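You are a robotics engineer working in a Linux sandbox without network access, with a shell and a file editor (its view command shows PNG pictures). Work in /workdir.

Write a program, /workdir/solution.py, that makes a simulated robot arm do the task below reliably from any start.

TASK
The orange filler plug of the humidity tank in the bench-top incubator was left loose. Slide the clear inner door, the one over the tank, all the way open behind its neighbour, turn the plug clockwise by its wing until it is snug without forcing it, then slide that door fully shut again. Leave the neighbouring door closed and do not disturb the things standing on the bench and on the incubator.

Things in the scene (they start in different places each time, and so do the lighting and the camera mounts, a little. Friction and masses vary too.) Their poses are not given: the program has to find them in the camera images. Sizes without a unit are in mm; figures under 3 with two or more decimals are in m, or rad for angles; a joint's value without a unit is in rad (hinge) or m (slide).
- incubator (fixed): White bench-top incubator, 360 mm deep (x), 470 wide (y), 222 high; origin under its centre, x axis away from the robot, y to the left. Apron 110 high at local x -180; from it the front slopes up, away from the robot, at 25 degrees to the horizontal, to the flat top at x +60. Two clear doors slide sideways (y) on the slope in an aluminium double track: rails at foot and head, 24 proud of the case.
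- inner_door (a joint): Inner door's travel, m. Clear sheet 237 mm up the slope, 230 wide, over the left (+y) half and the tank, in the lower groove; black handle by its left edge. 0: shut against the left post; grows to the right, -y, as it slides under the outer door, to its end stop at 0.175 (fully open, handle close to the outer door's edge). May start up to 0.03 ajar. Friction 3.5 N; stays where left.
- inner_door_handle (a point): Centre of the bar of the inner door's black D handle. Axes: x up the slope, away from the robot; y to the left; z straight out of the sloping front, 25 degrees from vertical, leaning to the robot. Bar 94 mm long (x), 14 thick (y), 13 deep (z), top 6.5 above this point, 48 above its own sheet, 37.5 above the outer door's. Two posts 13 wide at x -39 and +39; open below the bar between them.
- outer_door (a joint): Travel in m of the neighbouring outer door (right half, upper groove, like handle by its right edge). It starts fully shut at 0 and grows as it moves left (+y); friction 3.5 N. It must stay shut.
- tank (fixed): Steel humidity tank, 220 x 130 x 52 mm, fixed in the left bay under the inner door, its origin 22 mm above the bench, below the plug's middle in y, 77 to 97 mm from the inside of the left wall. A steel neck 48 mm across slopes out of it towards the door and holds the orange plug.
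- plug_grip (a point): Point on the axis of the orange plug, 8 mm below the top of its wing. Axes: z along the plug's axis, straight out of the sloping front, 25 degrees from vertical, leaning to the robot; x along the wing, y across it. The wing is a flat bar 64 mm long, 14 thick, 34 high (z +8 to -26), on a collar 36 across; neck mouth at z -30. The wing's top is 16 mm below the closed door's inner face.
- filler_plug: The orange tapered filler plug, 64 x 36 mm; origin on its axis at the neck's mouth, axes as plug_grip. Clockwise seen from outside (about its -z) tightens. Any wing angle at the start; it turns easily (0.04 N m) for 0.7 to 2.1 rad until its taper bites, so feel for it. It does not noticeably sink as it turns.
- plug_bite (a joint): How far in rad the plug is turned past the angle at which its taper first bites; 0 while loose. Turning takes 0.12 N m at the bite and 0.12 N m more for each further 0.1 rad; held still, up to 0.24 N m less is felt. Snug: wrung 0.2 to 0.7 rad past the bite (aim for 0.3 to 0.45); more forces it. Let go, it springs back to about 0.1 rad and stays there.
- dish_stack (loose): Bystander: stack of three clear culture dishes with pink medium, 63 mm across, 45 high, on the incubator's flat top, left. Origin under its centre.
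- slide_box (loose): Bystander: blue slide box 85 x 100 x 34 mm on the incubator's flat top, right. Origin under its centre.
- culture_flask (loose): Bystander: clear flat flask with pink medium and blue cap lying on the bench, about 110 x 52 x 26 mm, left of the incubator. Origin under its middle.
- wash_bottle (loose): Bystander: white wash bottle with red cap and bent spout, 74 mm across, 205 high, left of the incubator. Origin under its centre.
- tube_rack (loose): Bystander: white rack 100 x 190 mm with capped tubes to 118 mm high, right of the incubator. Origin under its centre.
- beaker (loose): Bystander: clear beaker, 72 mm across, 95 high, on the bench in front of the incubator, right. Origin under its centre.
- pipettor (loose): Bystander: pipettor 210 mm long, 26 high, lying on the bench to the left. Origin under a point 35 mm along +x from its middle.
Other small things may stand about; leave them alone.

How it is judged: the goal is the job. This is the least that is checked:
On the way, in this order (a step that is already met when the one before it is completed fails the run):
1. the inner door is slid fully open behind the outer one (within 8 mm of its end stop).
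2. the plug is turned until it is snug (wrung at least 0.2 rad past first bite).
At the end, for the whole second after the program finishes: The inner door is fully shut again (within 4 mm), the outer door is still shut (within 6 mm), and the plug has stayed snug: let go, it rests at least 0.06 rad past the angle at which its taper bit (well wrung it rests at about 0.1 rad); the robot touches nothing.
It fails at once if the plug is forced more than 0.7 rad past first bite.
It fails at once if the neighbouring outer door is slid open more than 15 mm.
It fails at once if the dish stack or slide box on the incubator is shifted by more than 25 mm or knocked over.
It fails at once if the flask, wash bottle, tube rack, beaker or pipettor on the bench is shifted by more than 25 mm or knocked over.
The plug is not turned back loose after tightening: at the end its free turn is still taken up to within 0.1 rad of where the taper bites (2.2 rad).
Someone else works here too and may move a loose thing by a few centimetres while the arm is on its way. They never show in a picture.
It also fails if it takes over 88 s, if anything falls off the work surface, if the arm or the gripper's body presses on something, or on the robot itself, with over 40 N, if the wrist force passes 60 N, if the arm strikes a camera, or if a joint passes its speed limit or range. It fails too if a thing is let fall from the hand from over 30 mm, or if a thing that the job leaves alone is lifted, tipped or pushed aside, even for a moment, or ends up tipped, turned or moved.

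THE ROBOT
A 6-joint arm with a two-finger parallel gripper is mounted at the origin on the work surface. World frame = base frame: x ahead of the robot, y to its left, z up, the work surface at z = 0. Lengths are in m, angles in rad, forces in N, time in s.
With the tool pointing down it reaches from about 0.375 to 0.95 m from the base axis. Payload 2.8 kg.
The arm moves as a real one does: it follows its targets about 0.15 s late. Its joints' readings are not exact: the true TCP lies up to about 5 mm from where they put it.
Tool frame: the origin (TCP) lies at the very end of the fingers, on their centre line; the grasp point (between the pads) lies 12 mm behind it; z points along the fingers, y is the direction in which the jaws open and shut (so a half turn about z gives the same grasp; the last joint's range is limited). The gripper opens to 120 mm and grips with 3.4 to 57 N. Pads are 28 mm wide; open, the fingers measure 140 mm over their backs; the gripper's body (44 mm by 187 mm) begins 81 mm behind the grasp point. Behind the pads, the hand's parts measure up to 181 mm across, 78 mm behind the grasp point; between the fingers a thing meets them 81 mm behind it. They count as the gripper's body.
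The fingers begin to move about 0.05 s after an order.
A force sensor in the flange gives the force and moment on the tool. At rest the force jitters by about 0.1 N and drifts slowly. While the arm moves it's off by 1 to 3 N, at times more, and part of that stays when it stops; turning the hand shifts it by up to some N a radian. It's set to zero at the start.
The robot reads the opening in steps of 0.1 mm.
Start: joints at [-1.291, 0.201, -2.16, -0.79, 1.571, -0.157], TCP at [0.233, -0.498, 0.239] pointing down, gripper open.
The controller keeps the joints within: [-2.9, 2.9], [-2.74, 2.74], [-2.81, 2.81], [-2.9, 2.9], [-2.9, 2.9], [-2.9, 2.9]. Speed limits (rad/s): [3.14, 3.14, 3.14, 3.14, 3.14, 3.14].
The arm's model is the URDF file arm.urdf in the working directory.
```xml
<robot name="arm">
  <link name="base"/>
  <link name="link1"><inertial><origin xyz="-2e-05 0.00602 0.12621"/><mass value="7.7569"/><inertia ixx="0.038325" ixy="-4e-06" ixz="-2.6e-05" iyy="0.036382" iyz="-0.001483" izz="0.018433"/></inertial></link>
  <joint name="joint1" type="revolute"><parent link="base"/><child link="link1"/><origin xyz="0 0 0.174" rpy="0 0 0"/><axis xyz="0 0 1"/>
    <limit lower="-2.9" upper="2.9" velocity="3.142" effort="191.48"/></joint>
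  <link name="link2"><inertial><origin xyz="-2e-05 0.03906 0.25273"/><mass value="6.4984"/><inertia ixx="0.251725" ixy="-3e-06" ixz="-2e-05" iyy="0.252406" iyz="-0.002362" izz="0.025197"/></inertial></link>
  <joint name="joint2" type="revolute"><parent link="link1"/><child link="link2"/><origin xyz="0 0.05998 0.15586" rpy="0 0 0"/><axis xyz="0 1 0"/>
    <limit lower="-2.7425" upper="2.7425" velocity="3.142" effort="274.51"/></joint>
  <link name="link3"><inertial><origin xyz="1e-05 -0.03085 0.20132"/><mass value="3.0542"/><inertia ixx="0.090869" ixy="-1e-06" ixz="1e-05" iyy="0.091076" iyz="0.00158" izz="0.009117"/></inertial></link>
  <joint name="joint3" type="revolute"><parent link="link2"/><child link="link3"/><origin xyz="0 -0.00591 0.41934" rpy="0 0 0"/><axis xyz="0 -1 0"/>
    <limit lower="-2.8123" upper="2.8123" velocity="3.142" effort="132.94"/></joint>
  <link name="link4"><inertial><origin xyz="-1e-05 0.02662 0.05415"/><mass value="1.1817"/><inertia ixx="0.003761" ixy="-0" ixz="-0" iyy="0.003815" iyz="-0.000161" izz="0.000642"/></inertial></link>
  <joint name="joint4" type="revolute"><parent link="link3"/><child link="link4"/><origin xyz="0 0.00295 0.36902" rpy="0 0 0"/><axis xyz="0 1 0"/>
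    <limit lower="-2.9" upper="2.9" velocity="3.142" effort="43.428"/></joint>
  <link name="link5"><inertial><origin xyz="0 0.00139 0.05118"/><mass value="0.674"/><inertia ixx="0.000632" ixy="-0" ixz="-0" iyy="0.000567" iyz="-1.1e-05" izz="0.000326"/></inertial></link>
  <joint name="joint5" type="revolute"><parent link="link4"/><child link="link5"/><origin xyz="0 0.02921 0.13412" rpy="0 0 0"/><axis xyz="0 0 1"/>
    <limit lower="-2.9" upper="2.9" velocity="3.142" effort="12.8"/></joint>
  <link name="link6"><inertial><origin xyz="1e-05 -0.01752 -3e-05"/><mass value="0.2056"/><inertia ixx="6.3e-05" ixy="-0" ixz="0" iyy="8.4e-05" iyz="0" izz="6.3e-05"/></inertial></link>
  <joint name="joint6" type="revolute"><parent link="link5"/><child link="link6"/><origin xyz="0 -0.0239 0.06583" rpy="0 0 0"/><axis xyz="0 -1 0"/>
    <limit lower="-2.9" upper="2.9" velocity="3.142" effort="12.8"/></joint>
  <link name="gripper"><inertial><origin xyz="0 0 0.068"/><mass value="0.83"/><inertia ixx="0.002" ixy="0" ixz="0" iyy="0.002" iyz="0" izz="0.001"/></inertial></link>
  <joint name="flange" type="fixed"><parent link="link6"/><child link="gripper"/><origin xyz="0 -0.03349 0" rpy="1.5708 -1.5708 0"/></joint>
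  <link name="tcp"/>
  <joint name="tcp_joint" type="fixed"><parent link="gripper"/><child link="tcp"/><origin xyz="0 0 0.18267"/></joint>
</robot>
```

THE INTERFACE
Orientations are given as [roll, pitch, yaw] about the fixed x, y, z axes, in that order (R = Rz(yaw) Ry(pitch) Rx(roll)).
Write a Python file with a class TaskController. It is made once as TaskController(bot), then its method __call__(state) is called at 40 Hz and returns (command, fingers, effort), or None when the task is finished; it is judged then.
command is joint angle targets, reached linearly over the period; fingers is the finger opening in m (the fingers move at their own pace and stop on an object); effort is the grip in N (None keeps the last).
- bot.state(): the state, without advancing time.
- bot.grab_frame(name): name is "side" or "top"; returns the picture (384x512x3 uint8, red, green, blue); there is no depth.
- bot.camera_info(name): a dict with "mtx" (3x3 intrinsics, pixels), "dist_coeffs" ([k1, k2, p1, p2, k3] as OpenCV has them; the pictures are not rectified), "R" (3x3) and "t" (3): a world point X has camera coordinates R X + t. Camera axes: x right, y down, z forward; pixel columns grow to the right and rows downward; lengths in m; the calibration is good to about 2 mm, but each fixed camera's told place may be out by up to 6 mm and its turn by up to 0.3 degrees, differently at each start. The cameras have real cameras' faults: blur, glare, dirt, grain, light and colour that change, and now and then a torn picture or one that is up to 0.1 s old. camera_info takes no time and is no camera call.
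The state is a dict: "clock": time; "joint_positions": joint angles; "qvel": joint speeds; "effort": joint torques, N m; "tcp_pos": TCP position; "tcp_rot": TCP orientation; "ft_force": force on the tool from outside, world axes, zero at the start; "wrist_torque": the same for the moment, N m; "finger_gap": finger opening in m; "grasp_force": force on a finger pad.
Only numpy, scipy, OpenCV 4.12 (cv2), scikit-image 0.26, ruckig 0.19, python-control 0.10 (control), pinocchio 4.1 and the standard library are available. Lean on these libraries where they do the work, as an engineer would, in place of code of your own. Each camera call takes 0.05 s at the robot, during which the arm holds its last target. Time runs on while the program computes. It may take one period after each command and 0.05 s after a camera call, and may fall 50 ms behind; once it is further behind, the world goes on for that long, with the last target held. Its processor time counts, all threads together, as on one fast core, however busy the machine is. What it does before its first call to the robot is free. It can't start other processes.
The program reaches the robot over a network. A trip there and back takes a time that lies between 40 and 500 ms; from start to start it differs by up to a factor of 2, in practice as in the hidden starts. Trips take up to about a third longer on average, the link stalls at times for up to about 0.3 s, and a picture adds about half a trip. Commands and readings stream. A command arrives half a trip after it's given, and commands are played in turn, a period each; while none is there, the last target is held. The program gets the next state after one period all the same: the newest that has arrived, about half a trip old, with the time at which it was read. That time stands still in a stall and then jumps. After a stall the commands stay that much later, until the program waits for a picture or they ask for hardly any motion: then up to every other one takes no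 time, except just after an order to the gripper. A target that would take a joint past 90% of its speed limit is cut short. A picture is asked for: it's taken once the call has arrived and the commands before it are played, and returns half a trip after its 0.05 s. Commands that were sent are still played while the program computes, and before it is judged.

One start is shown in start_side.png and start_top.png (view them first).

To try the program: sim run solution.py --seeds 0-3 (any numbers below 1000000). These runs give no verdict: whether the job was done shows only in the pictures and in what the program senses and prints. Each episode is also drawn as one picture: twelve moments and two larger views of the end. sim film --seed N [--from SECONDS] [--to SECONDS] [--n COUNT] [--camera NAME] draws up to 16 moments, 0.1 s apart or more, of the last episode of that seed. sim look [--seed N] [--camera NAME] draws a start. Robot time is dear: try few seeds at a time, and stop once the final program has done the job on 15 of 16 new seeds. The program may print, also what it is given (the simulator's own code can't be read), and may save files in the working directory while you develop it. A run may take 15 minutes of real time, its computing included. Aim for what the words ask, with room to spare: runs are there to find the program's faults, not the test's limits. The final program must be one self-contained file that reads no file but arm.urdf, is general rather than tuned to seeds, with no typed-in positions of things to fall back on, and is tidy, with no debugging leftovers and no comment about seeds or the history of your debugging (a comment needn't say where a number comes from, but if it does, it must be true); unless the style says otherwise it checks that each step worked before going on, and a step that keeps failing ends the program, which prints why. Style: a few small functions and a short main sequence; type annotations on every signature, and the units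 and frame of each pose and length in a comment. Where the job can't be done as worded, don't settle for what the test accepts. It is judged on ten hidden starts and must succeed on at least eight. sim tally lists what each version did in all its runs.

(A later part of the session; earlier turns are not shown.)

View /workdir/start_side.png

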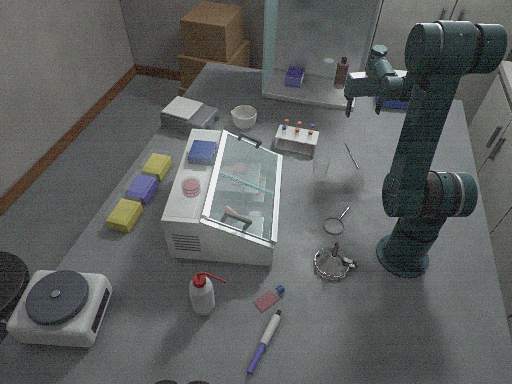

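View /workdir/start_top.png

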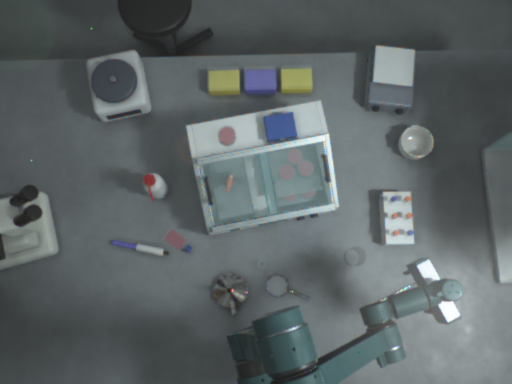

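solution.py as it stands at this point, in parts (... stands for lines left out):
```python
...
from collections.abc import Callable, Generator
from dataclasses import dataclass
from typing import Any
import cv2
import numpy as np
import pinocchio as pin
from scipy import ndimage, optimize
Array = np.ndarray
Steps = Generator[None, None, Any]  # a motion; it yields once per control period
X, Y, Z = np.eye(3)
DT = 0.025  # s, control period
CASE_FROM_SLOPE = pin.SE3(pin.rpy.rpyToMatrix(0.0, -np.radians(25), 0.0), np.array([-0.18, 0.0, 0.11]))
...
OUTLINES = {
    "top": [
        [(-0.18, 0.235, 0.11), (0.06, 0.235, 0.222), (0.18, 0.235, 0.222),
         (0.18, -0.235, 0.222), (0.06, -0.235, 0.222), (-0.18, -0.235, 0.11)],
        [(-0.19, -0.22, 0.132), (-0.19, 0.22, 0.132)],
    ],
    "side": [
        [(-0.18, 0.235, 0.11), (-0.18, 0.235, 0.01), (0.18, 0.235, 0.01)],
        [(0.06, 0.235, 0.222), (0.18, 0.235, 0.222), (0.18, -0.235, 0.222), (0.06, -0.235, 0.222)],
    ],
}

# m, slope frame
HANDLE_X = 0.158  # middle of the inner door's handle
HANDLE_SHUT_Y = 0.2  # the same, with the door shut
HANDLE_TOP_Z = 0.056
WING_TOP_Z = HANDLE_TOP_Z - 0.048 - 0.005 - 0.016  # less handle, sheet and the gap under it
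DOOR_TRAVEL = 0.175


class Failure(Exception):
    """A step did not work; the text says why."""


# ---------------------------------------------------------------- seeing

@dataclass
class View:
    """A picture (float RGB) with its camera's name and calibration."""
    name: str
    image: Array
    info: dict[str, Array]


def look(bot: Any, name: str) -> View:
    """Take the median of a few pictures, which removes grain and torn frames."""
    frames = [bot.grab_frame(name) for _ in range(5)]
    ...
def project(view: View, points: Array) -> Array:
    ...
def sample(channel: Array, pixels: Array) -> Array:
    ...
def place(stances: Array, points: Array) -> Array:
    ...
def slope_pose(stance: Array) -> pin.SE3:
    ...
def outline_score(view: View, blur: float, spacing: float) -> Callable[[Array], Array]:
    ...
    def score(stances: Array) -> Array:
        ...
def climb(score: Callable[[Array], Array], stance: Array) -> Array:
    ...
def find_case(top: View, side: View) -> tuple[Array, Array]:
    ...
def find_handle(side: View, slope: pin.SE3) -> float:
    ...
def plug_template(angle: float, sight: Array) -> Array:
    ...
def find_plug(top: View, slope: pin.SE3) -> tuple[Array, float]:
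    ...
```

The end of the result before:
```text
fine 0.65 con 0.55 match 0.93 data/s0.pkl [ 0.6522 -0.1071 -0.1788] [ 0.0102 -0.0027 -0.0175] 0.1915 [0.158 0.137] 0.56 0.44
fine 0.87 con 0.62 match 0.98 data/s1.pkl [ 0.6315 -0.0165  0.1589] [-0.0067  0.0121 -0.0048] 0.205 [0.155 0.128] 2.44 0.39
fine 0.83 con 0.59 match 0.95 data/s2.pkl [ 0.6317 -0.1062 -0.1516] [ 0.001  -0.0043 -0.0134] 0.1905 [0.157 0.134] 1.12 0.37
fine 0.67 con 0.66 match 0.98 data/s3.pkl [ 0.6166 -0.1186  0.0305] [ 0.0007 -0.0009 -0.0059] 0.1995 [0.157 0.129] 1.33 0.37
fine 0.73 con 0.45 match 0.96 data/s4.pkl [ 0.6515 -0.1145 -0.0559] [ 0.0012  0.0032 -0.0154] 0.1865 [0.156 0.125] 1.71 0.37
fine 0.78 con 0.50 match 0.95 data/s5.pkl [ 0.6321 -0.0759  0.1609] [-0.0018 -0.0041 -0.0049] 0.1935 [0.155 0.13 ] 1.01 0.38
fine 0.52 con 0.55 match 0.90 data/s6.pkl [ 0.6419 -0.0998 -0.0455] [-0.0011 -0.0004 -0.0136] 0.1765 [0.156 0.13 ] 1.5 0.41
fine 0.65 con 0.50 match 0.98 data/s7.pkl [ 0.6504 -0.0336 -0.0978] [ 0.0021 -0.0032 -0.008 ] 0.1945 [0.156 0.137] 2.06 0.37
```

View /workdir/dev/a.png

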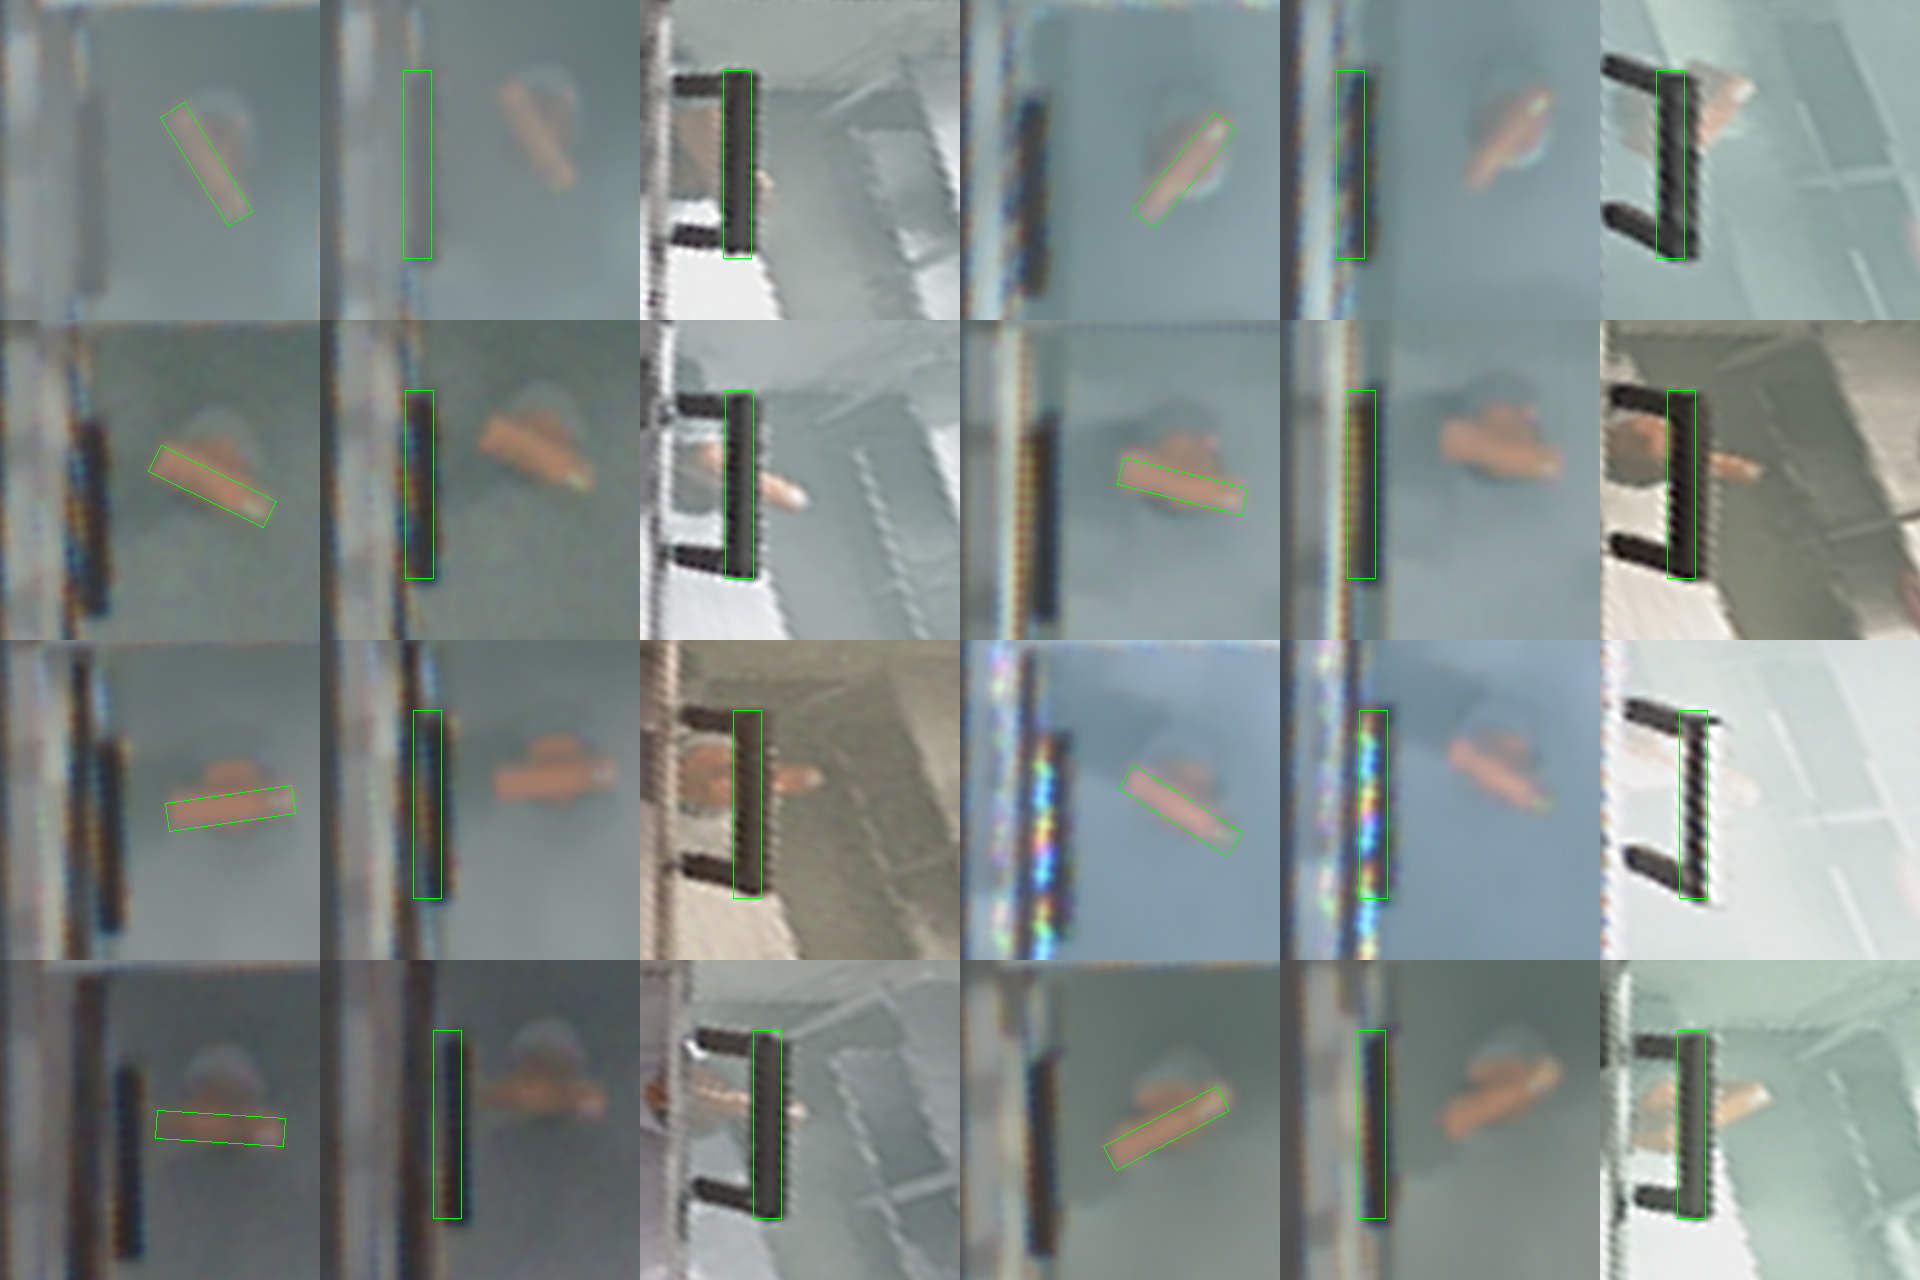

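```bash
cd /workdir; wc -l solution.py; tail -3 solution.py; cat >> solution.py <<'E'


@dataclass
class Scene:
    """The slope frame (world); the handle's y, the wing's top (m) and angle (rad) in that frame."""
    slope: pin.SE3
    handle_y: float
    wing: Array
    wing_angle: float


def survey(bot: Any) -> Scene:
    """Find the incubator, the handle and the plug, with fresh pictures if need be."""
    for _ in range(TRIES):
        top, side = look(bot, "top"), look(bot, "side")
        try:
            by_top, by_side = find_case(top, side)
            # Parts are measured against the case in the same picture, so the camera's error cancels.
            stance = np.append((by_top[:2] + by_side[:2]) / 2, by_top[2])
            return Scene(slope_pose(stance), find_handle(side, slope_pose(by_side)),
                         *find_plug(top, slope_pose(by_top)))
        except Failure as failure:
            reason = failure
    raise reason


# ---------------------------------------------------------------- moving

def facing(angle: float) -> Array:
    """Tool orientation (slope frame) pointing into the front, its x at angle (rad) from the slope's."""
    return pin.rpy.rpyToMatrix(np.pi, 0.0, angle)


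def ease(duration: float) -> Array:
    """Minimum-jerk progress from 0 to 1 over duration (s), one value a period."""
    t = np.linspace(0.0, 1.0, 2 + int(duration / DT))[1:]
    return t**3 * (10 - 15 * t + 6 * t**2)


class Arm:
    """The robot's targets and newest readings. Positions (m) and loads are in the slope frame."""

    def __init__(self, state: dict[str, Any], slope: pin.SE3) -> None:
        self.model = pin.buildModelFromUrdf("arm.urdf")
        self.data, self.tcp = self.model.createData(), self.model.getFrameId("tcp")
        self.state, self.slope = state, slope
        self.joints = np.array(state["joint_positions"])
        self.fingers, self.effort = state["finger_gap"], DOOR_GRIP
        self.zero = np.zeros(6)

    @property
    def target(self) -> pin.SE3:
        """Commanded tool pose."""
        pin.framesForwardKinematics(self.model, self.data, self.joints)
        return self.slope.actInv(self.data.oMf[self.tcp])

    @property
    def position(self) -> Array:
        """Measured TCP position."""
        return self.slope.actInv(np.asarray(self.state["tcp_pos"]))

    @property
    def load(self) -> Array:
        """Force (N) and moment (N m) on the tool since the last tare."""
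        return (np.array([self.state["ft_force"], self.state["wrist_torque"]]) @ self.slope.rotation).ravel() - self.zero

    def solve(self, pose: pin.SE3, joints: Array) -> Array:
        """Joint angles (rad) near the given ones that put the tool at pose."""
        for _ in range(200):
            jacobian = pin.computeFrameJacobian(self.model, self.data, joints, self.tcp)
            pin.framesForwardKinematics(self.model, self.data, joints)
            error = pin.log6(self.data.oMf[self.tcp].actInv(self.slope * pose)).vector
            if np.linalg.norm(error) < 1e-7:
                return joints
            step = np.linalg.lstsq(jacobian, error, rcond=None)[0]
            joints = joints + step / max(1.0, np.abs(step).max() / 0.1)
        raise Failure("a pose is out of the arm's reach")

    def nudge(self, shift: Array, turn: float = 0.0) -> Steps:
        """For one period, shift the target (m) and turn it about the slope's z (rad)."""
        if np.linalg.norm(self.load[:3]) > FORCE_LIMIT:
            raise Failure("the hand is pressing on something")
        pose = self.target
        self.joints = self.solve(pin.SE3(pin.exp3(turn * Z) @ pose.rotation, pose.translation + shift), self.joints)
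        yield

    def wait(self, duration: float) -> Steps:
        """Hold still until the readings are duration (s) newer; return the mean of the last loads."""
        loads, end = [], self.state["clock"] + duration
        while self.state["clock"] < end or len(loads) * DT < duration:
            yield
            loads.append(self.load)
        return np.mean(loads[-6:], axis=0)

    def tare(self) -> Steps:
        """Come to rest and zero the load."""
        self.zero = self.zero + (yield from self.wait(0.6))

    def grip(self, gap: float, effort: float, duration: float = 0.5) -> Steps:
        """Order a finger gap (m) and grip (N) and give the fingers duration (s) to follow."""
        self.fingers, self.effort = gap, effort
        yield from self.wait(duration)

    def swing(self, position: Array, angle: float, wrist: float) -> Steps:
        """Joint move to position (m) and angle (rad), in the half turn that has joint 6 nearest wrist (rad)."""
        start = self.joints
        goal = self.solve(pin.SE3(facing(angle), position), start)
        goal = np.append(goal[:5], wrist + (goal[5] - wrist + np.pi / 2) % np.pi - np.pi / 2)
        for share in ease(0.8 + np.abs(goal - start).max()):
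            self.joints = start + share * (goal - start)
            yield

    def line(self, position: Array, speed: float = 0.1, limit: float = np.inf) -> Steps:
        """Straight move to position (m) at a mean speed (m/s); False if a force of limit (N) stopped it."""
        way = position - self.target.translation
        length = np.linalg.norm(way)
        for share in np.diff(ease(0.3 + length / speed), prepend=0.0):
            if -self.load[:3] @ way > limit * length:
                return False
            yield from self.nudge(share * way)
        return True

    def rise(self, height: float) -> Steps:
        """Move straight out of the front to z = height (m)."""
        yield from self.line(np.append(self.target.translation[:2], height))

    def feel(self, direction: Array, distance: float, force: float) -> Steps:
        """Creep at most distance (m) until force (N) resists; return the TCP position there (m) or None."""
        for _ in range(int(distance / (CREEP * DT))):
            if -self.load[:3] @ direction > force:
                return self.position
            yield from self.nudge(direction * CREEP * DT)
        return None


# ---------------------------------------------------------------- the job

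def give_way(arm: Arm) -> Array:
    """One period's shift (m, slope frame) along the front that relieves the force on the hand."""
    return np.append(np.clip(GIVE * arm.load[:2], -0.01, 0.01), 0.0) * DT


def clasp(arm: Arm, top: Array, what: str) -> Steps:
    """Lower the open fingers over a 14 mm bar whose top is at top (m, slope frame) and close them gently."""
    arm.fingers = OPEN_GAP
    yield from arm.line(top + 0.012 * Z)
    yield from arm.tare()
    if not (yield from arm.line(top - GRIP_DEPTH * Z, 0.02, 6.0)):
        raise Failure(f"the fingers met something on their way down to the {what}")
    arm.fingers, arm.effort = 0.0, 5.0
    for _ in range(int(2.0 / DT)):
        yield from arm.nudge(give_way(arm))
    if abs(arm.state["finger_gap"] - BAR) > 0.003:
        raise Failure(f"the fingers did not close on the {what}")


def touch_handle(arm: Arm, handle_y: float) -> Steps:
    """Touch the handle's top with the shut fingers; return its z (m, slope frame) as the arm reads it."""
    arm.fingers = 0.0
    yield from arm.line(np.array([HANDLE_X, handle_y, HANDLE_TOP_Z + 0.016]))
    yield from arm.tare()
    contact = yield from arm.feel(-Z, 0.032, 3.0)
    if contact is None:
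        raise Failure("the handle is not where it was seen")
    yield from arm.rise(contact[2] + 0.012)
    return contact[2]


def slide_door(arm: Arm, handle: Array, stop_y: float) -> Steps:
    """Take the handle by its top (m, slope frame) to the stop expected at stop_y (m); return the y reached."""
    yield from clasp(arm, handle, "handle")
    yield from arm.grip(0.0, DOOR_GRIP, 0.2)
    way = np.sign(stop_y - handle[1]) * Y
    yield from arm.line(arm.target.translation + (stop_y - arm.position[1]) * Y - STOP_MARGIN * way, 0.05, STOP_FORCE)
    stop = yield from arm.feel(way, 2 * STOP_MARGIN, STOP_FORCE)
    if stop is None or abs(stop[1] - stop_y) > STOP_MARGIN:
        raise Failure("the door did not come to its end stop")
    yield from arm.wait(0.4)
    yield from arm.grip(OPEN_GAP, DOOR_GRIP)
    yield from arm.rise(CLEAR_Z)
    return stop[1]


def wring_plug(arm: Arm, wing: Array) -> Steps:
    """Grasp the wing by its top (m, slope frame) and turn it clockwise until it is snug."""
    yield from clasp(arm, wing, "wing")
    yield from arm.grip(0.0, PLUG_GRIP)
    while arm.load[5] < SNUG_TORQUE:
        if arm.joints[5] > 2.87:
            raise Failure("the plug did not get snug")
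        speed = 0.35 if arm.load[5] < 0.12 else 0.12
        yield from arm.nudge(give_way(arm), -speed * DT)
    yield from arm.wait(0.5)
    yield from arm.grip(OPEN_GAP, PLUG_GRIP)
    yield from arm.rise(CLEAR_Z)


def job(arm: Arm, scene: Scene) -> Steps:
    """The main sequence. Positions are in m, in the slope frame."""
    yield from arm.line(arm.target.translation + 0.18 * arm.slope.rotation.T @ Z, 0.18)
    yield from arm.swing(np.array([HANDLE_X, scene.handle_y, 0.2]), 0.0, arm.joints[5])
    top_z = yield from touch_handle(arm, scene.handle_y)
    open_y = yield from slide_door(arm, np.array([HANDLE_X, scene.handle_y, top_z]), HANDLE_SHUT_Y - DOOR_TRAVEL)
    wing = scene.wing + (0.0, open_y + DOOR_TRAVEL - HANDLE_SHUT_Y, top_z - HANDLE_TOP_Z)
    yield from arm.swing(np.append(wing[:2], CLEAR_Z), scene.wing_angle, -1.3)
    yield from wring_plug(arm, wing)
    yield from arm.swing(np.array([HANDLE_X, open_y, CLEAR_Z]), 0.0, np.clip(arm.joints[5], -0.8, 0.8))
    shut_y = yield from slide_door(arm, np.array([HANDLE_X, open_y, top_z]), open_y + DOOR_TRAVEL)
    print(f"top {top_z:.4f} open {open_y:.4f} travel {shut_y - open_y:.4f}", scene.handle_y, wing)


class TaskController:
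    """Runs the job one control period at a time."""

    def __init__(self, bot: Any) -> None:
        scene = survey(bot)
        self.arm = Arm(bot.state(), scene.slope)
        self.steps = job(self.arm, scene)

    def __call__(self, state: dict[str, Any]) -> tuple[Array, float, float] | None:
        self.arm.state = state
        try:
            next(self.steps)
        except StopIteration:
            return None
        except Failure as failure:
            print(f"Stopped: {failure}.")
            return None
        return self.arm.joints, self.arm.fingers, self.arm.effort
E
python3 - <<'E'
s=open('solution.py').read()
s=s.replace('''DOOR_TRAVEL = 0.175
''','''DOOR_TRAVEL = 0.175
CLEAR_Z = 0.09  # finger tips this far out of the front pass over handles and rails

BAR = 0.014  # m, thickness of the handle and of the wing
OPEN_GAP = 0.05  # m, finger gap for going over either
GRIP_DEPTH = 0.017  # m, finger tips below their top
STOP_MARGIN = 0.014  # m, doubt about where the door's stops are
CREEP = 0.006  # m/s, speed when feeling for contact
GIVE = 0.0003  # m/s of yielding per N of side force
DOOR_GRIP, PLUG_GRIP = 15.0, 45.0  # N
STOP_FORCE, FORCE_LIMIT = 10.0, 40.0  # N
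SNUG_TORQUE = 0.52  # N m
TRIES = 3
''')
open('solution.py','w').write(s)
E
cat > dev/tail.py <<'E'

import pickle as _p
_T=TaskController
class _Bot:
    def __init__(s,b): s.b=b; s.d={'top':[],'side':[],'top_info':b.camera_info('top'),'side_info':b.camera_info('side')}
    def state(s): return s.b.state()
    def camera_info(s,n): return s.b.camera_info(n)
    def grab_frame(s,n):
        f=s.b.grab_frame(n); s.d[n].append(f); return f
class TaskController(_T):
    def __init__(s,bot):
        s._b=_Bot(bot); s._l=[]; super().__init__(s._b)
    def __call__(s,st):
        r=super().__call__(st); a=s.arm
        s._l.append(np.r_[st['clock'],a.position,a.target.translation,a.load,st['finger_gap'],st['grasp_force'],st['joint_positions'],a.joints,a.zero])
        if r is None:
            s._b.d['log']=np.array(s._l); k='%.5f'%abs(s._b.d['top_info']['t'][0]); print('LOG',k)
            _p.dump(s._b.d,open(f'/workdir/data/k{k}.pkl','wb'))
        return r
E
cat > dev/go.sh <<'E'
cd /workdir; cat ${2:-solution.py} dev/tail.py > dev/logged.py
sim run dev/logged.py --seeds $1 | tee dev/out.txt
awk '/^seed/{s=$2+0} /LOG/{print "mv data/k"$2".pkl data/r"s".pkl"}' dev/out.txt | sh
E
cat > dev/plot.py <<'E'
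import sys,pickle,numpy as np,cv2
def panel(t,Ys,name,W=1800,H=190):
    im=np.full((H,W,3),255,np.uint8);Ys=np.atleast_2d(Ys.T);lo,hi=Ys.min(),Ys.max()+1e-9
    fx=lambda t:(t-T0)/(T1-T0)*W;fy=lambda y:H-8-(y-lo)/(hi-lo)*(H-30)
    for s in range(int(T0),int(T1)+1,2): cv2.line(im,(int(fx(s)),0),(int(fx(s)),H),(225,)*3);cv2.putText(im,str(s),(int(fx(s)),H-2),0,.35,(0,0,0))
    cv2.line(im,(0,int(fy(0))),(W,int(fy(0))),(170,)*3)
    for y,c in zip(Ys,[(0,0,255),(0,160,0),(255,0,0)]): cv2.polylines(im,[np.c_[fx(t),fy(y)].astype(np.int32)],False,c)
    cv2.putText(im,f'{name} [{lo:.3f},{hi:.3f}]',(5,14),0,.5,(0,0,0));return im
L=pickle.load(open(f'data/r{sys.argv[1]}.pkl','rb'))['log']
if len(sys.argv)>2: L=L[(L[:,0]>float(sys.argv[2]))&(L[:,0]<float(sys.argv[3]))]
t=L[:,0];T0,T1=t[0],t[-1]
cv2.imwrite('dev/p.png',np.vstack([panel(t,L[:,1:4].clip(-.05,.25),'pos'),panel(t,((L[:,1:4]-L[:,4:7])*1e3).clip(-8,8),'pos-target'),panel(t,L[:,7:10],'F'),panel(t,L[:,10:12],'Mxy'),panel(t,L[:,12],'Mz'),panel(t,(L[:,13]*1e3).clip(0,30),'gap'),panel(t,L[:,14],'grasp'),panel(t,L[:,[20,26]],'j6')]))
E
bash dev/go.sh 0; python3 dev/plot.py 0
```

View /workdir/dev/p.png

```text
168 solution.py
        raise Failure("the orange plug is not to be seen")
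    best, row, column = np.unravel_index(match.argmax(), match.shape)
    return plane[row + 50, column + 50], float(angles[best])
seed 0: ran (56.0 s, 0.68 s of it while the program computed)
  peaks (forces smoothed over 0.04 s; joint_speed as a share of its limit): {'wrist_N': 19.84, 'joint_speed': 0.37}
  printed:
    top 0.0543 open 0.0254 travel 0.1746 0.1915 [ 0.158       0.13739651 -0.01465607]
    LOG 0.01306
seed 0 drawn, picture: /workdir/pics/film_9_0.png
1 run
```

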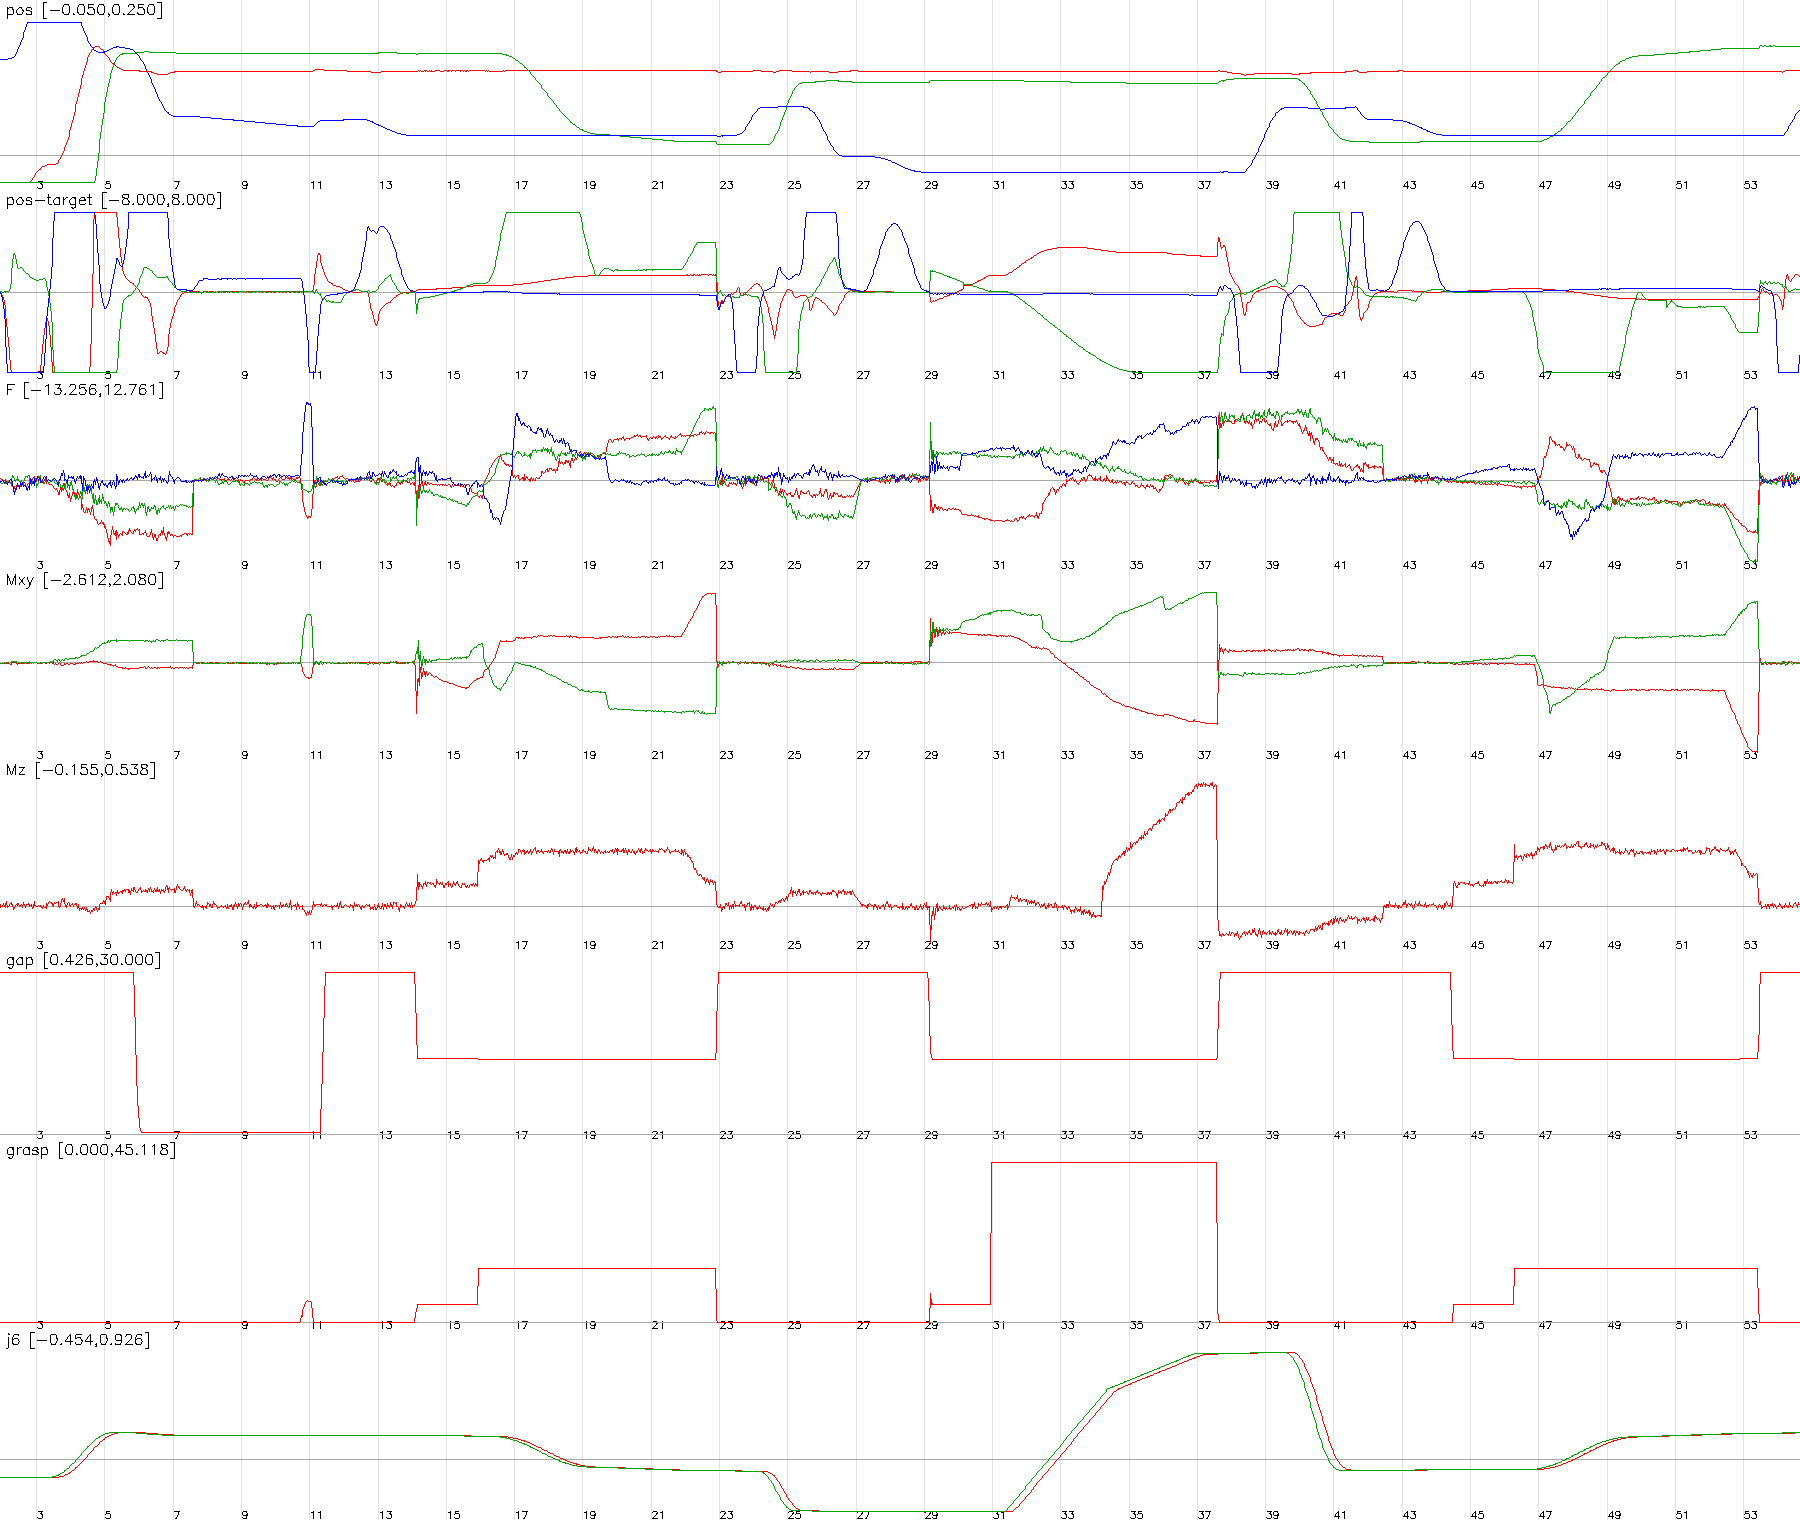

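```bash
cd /workdir; python3 - <<'E'
s=open('solution.py').read()
s=s[:s.index('# ---------------------------------------------------------------- the job')]
a=s.index('CREEP = ');b=s.index('TRIES = 3')
s=s[:a]+'''CREEP = 0.005  # m/s, speed when feeling for contact
DOOR_GRIP, PLUG_GRIP = 15.0, 45.0  # N
STOP_FORCE, FORCE_LIMIT = 11.0, 40.0  # N
BITE_STEP = 0.08  # N m, jump in torque where the taper bites
TAPER = 1.2  # N m per rad past the bite
WRING = 0.38  # rad past the bite to aim for
WRIST_LIMIT = 2.86  # rad, usable range of joint 6 either way
'''+s[b:]
s=s.replace('''            error = pin.log6(self.data.oMf[self.tcp].actInv(self.slope * pose)).vector
''','''            miss = self.data.oMf[self.tcp].actInv(self.slope * pose)
            error = np.append(miss.translation, pin.log3(miss.rotation))
''')
s=s.replace('''        self.zero = np.zeros(6)
''','''        self.zero = np.zeros(6)
        self.offset = np.zeros(3)  # where the hand feels things, less where the cameras see them
''')
a=s.index('    def swing(');b=s.index('    def line(')
s=s[:a]+'''    def comply(self, turn: float = 0.0) -> Steps:
        """For one period, turn (rad) while the target drifts along the front to where the hand is held."""
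        pulled = self.position - self.target.translation
        yield from self.nudge(3.0 * DT * pulled * (X + Y), turn)

    def move_joints(self, goal: Array) -> Steps:
        """Smooth move to joint angles (rad)."""
        start = self.joints
        for share in ease(0.8 + 0.8 * np.abs(goal - start).max()):
            self.joints = start + share * (goal - start)
            yield

    def swing(self, position: Array, angle: float, wrist: float = 0.0) -> Steps:
        """Move to above position (m) at angle (rad), in the half turn with joint 6 nearest wrist (rad)."""
        height = np.clip(self.target.translation[2], CLEAR_Z, TRANSIT_Z)
        goal = self.solve(pin.SE3(facing(angle), np.append(position[:2], height)), self.joints)
        yield from self.move_joints(np.append(goal[:5], wrist + (goal[5] - wrist + np.pi / 2) % np.pi - np.pi / 2))

'''+s[b:]
s=s.replace('''over handles and rails
''','''over handles and rails
TRANSIT_Z = 0.2  # height at which the hand arrives from beside the incubator
''')
s=s.replace('''        if np.linalg.norm(self.load[:3]) > FORCE_LIMIT:
''','''        if -self.load[:3] @ shift > FORCE_LIMIT * np.linalg.norm(shift):
''')
s+='''# ---------------------------------------------------------------- the job

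def clasp(arm: Arm, top: Array, what: str) -> Steps:
    """Lower the open fingers over a bar whose top is at top (m, slope frame) and close them gently."""
    arm.fingers = OPEN_GAP
    yield from arm.line(top + 0.012 * Z)
    yield from arm.tare()
    if not (yield from arm.line(top - GRIP_DEPTH * Z, 0.02, 6.0)):
        raise Failure(f"the fingers met something on their way down to the {what}")
    yield from arm.wait(0.2)
    arm.effort = 8.0
    for share in np.append(ease(0.8), np.ones(int(0.9 / DT))):
        arm.fingers = OPEN_GAP * (1 - share)
        yield from arm.comply()
    if abs(arm.state["finger_gap"] - BAR) > 0.003:
        raise Failure(f"the fingers did not close on the {what}")


def let_go(arm: Arm) -> Steps:
    """Ease the fingers open and draw them clear of the incubator."""
    for gap in np.linspace(arm.fingers, OPEN_GAP, int(0.6 / DT)):
        arm.fingers = gap
        yield
    yield from arm.wait(0.2)
    yield from arm.rise(max(CLEAR_Z, arm.target.translation[2]))


def touch_handle(arm: Arm, top: Array) -> Steps:
    """Touch the handle, expected at top (m, slope frame), with shut fingers; return the z (m) felt."""
    arm.fingers = 0.0
    yield from arm.line(top + 0.015 * Z)
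    yield from arm.tare()
    contact = yield from arm.feel(-Z, 0.03, 3.5)
    if contact is None:
        raise Failure("the handle is not where it was seen")
    yield from arm.rise(contact[2] + 0.012)
    return contact[2]


def slide_door(arm: Arm, top: Array, stop_y: float, tolerance: float) -> Steps:
    """Slide the handle from top to a stop within tolerance of stop_y; return its y (all m, slope frame)."""
    yield from clasp(arm, top, "handle")
    yield from arm.grip(0.0, DOOR_GRIP, 0.2)
    way = np.sign(stop_y - (HANDLE_SHUT_Y - DOOR_TRAVEL / 2)) * Y
    margin = tolerance + 0.002
    yield from arm.line(arm.target.translation + (stop_y - arm.position[1]) * Y - margin * way, 0.05, STOP_FORCE)
    stop = yield from arm.feel(way, 2 * margin + 0.008, STOP_FORCE)
    if stop is None or abs(stop[1] - stop_y) > tolerance:
        raise Failure("the door did not come to the end of its travel")
    yield from let_go(arm)
    return stop[1]


def turn_plug(arm: Arm, speed: float) -> Steps:
    """Turn clockwise at speed (rad/s) for one period."""
    if arm.joints[5] > WRIST_LIMIT:
        raise Failure("the wrist ran out of travel before the plug was snug")
    yield from arm.comply(-speed * DT)


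def turn_to_bite(arm: Arm) -> Steps:
    """Turn until the torque jumps; return joint 6's angle (rad) at the bite and the torque (N m) before it."""
    angles, torques = [arm.state["joint_positions"][5]], [0.0]
    while True:
        yield from turn_plug(arm, 0.3)
        angles.append(max(angles[-1], arm.state["joint_positions"][5]))
        torques.append(arm.load[5])
        # The sensor's zero shifts as the hand turns, so compare with the torque just before.
        loose = np.interp(angles[-1] - np.linspace(0.1, 0.2, 10), angles, torques).mean()
        rise = np.mean(torques[-3:]) - loose
        if rise > 1.6 * BITE_STEP:
            return angles[-2] - (rise - BITE_STEP) / TAPER, loose


def open_door(arm: Arm, scene: Scene) -> Steps:
    """Slide the door fully open; the handle's top and the end stop correct the cameras' errors."""
    top = np.array([HANDLE_X, scene.handle_y, HANDLE_TOP_Z])  # m, slope frame
    open_y = HANDLE_SHUT_Y - DOOR_TRAVEL
    yield from arm.swing(top, 0.0)
    top[2] = yield from touch_handle(arm, top)
    stop_y = yield from slide_door(arm, top, open_y, 0.014)
    arm.offset = np.array([0.0, stop_y - open_y, top[2] - HANDLE_TOP_Z])
    print("The door is open, against its end stop.")


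def wring_plug(arm: Arm, scene: Scene) -> Steps:
    """Turn the plug by its wing until its taper bites, then on until it is snug."""
    top = scene.wing + arm.offset  # m, slope frame
    yield from arm.swing(top, scene.wing_angle, np.pi / 2 - WRIST_LIMIT)
    yield from clasp(arm, top, "wing")
    yield from arm.grip(0.0, PLUG_GRIP, 0.3)
    bite, loose = yield from turn_to_bite(arm)
    felt = 0.0  # rad past the bite, judged by the torque
    while arm.joints[5] < bite + WRING and felt < WRING + 0.05:
        yield from turn_plug(arm, 0.12)
        felt = max(felt, (arm.load[5] - loose - BITE_STEP) / TAPER)
    if felt < 0.22:
        raise Failure("the plug did not tighten")
    yield from arm.wait(0.4)
    wrung = arm.state["joint_positions"][5] - bite
    yield from let_go(arm)
    print(f"The plug is snug: wrung {wrung:.2f} rad past its bite ({felt:.2f} rad by the torque).")


def shut_door(arm: Arm, scene: Scene) -> Steps:
    """Slide the door back over its whole travel, against the left post."""
    top = np.array([HANDLE_X, scene.handle_y, HANDLE_TOP_Z]) + arm.offset  # m, slope frame
    shut_y = HANDLE_SHUT_Y + arm.offset[1]
    yield from arm.swing(top, 0.0)
    stop_y = yield from slide_door(arm, top, shut_y, 0.004)
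    print(f"The door is shut, {1000 * (DOOR_TRAVEL + stop_y - shut_y):.1f} mm from its end stop.")


def job(bot: Any, arm: Arm, scene: Scene) -> Steps:
    """The main sequence. After a failed step the arm backs out of the picture, looks and tries again."""
    yield from arm.line(arm.target.translation + 0.18 * arm.slope.rotation.T @ Z, 0.18)  # 0.18 m up, world
    aside = arm.joints
    for step in (open_door, wring_plug, shut_door):
        for tries_left in reversed(range(TRIES)):
            try:
                yield from step(arm, scene)
                break
            except Failure as failure:
                yield from let_go(arm)
                if not tries_left:
                    raise
                print(f"Trying again: {failure}.")
                yield from arm.rise(TRANSIT_Z)
                yield from arm.move_joints(aside)
                scene = survey(bot)
    yield from arm.wait(0.4)


class TaskController:
    """Runs the job one control period at a time."""

    def __init__(self, bot: Any) -> None:
        self.bot = bot
        self.arm: Arm | None = None

    def __call__(self, state: dict[str, Any]) -> tuple[Array, float, float] | None:
        try:
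            if self.arm is None:
                scene = survey(self.bot)
                self.arm = Arm(state, scene.slope)
                self.steps = job(self.bot, self.arm, scene)
            self.arm.state = state
            next(self.steps)
        except StopIteration:
            return None
        except Failure as failure:
            print(f"Stopped: {failure}.")
            return None
        return self.arm.joints, self.arm.fingers, self.arm.effort
'''
s=s.replace('''    print("The door is open,''','''    scene.handle_y = open_y
    print("The door is open,''')
s=s.replace("STOP_MARGIN = 0.014  # m, doubt about where the door's stops are\n","")
a=s.index('    def grip(');b=s.index('    def comply(')
s=s[:a]+'''    def squeeze(self, effort: float) -> Steps:
        """Change the grip (N) and let it build up."""
        self.effort = effort
        yield from self.wait(0.3)

'''+s[b:]
s=s.replace('arm.grip(0.0, DOOR_GRIP, 0.2)','arm.squeeze(DOOR_GRIP)').replace('arm.grip(0.0, PLUG_GRIP, 0.3)','arm.squeeze(PLUG_GRIP)')
open('solution.py','w').write(s)
t=open('dev/tail.py').read()
t=t.replace("        s._l.append(","        if a is not None: s._l.append(").replace("        if r is None:\n","        if r is None:\n            if a is not None: print('offset',a.offset.round(4))\n            s._b.d['end']=[s._b.b.grab_frame('side') for _ in range(5)]\n")
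open('dev/tail.py','w').write(t)
E
bash dev/go.sh 1-3; python3 dev/plot.py 1
```

View /workdir/dev/p.png

```text
seed 1: ran (61.77 s, 0.7 s of it while the program computed)
  peaks (forces smoothed over 0.04 s; joint_speed as a share of its limit): {'wrist_N': 25.57, 'joint_speed': 0.51}
  printed:
    The door is open, against its end stop.
    The plug is snug: wrung 0.38 rad past its bite (0.34 rad by the torque).
    The door is shut, 174.5 mm from its end stop.
    offset [ 0.     -0.0019 -0.0032]
    LOG 0.01007
seed 2: ran (67.27 s, 2.02 s of it while the program computed)
  peaks (forces smoothed over 0.04 s; joint_speed as a share of its limit): {'wrist_N': 24.63, 'joint_speed': 0.42}
  printed:
    The door is open, against its end stop.
    Trying again: the fingers did not close on the wing.
    Trying again: the fingers did not close on the wing.
    Stopped: the fingers did not close on the wing.
    offset [0.     0.0012 0.0013]
    LOG 0.02667
seed 3: ran (56.14 s, 0.77 s of it while the program computed)
  peaks (forces smoothed over 0.04 s; joint_speed as a share of its limit): {'wrist_N': 23.71, 'joint_speed': 0.41}
  printed:
    The door is open, against its end stop.
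    The plug is snug: wrung 0.38 rad past its bite (0.35 rad by the torque).
    The door is shut, 174.6 mm from its end stop.
    offset [ 0.      0.0091 -0.0009]
    LOG 0.00603
seed 1 drawn, picture: /workdir/pics/film_12_1.png
seed 2 drawn, picture: /workdir/pics/film_12_2.png
seed 3 drawn, picture: /workdir/pics/film_12_3.png
3 run
```

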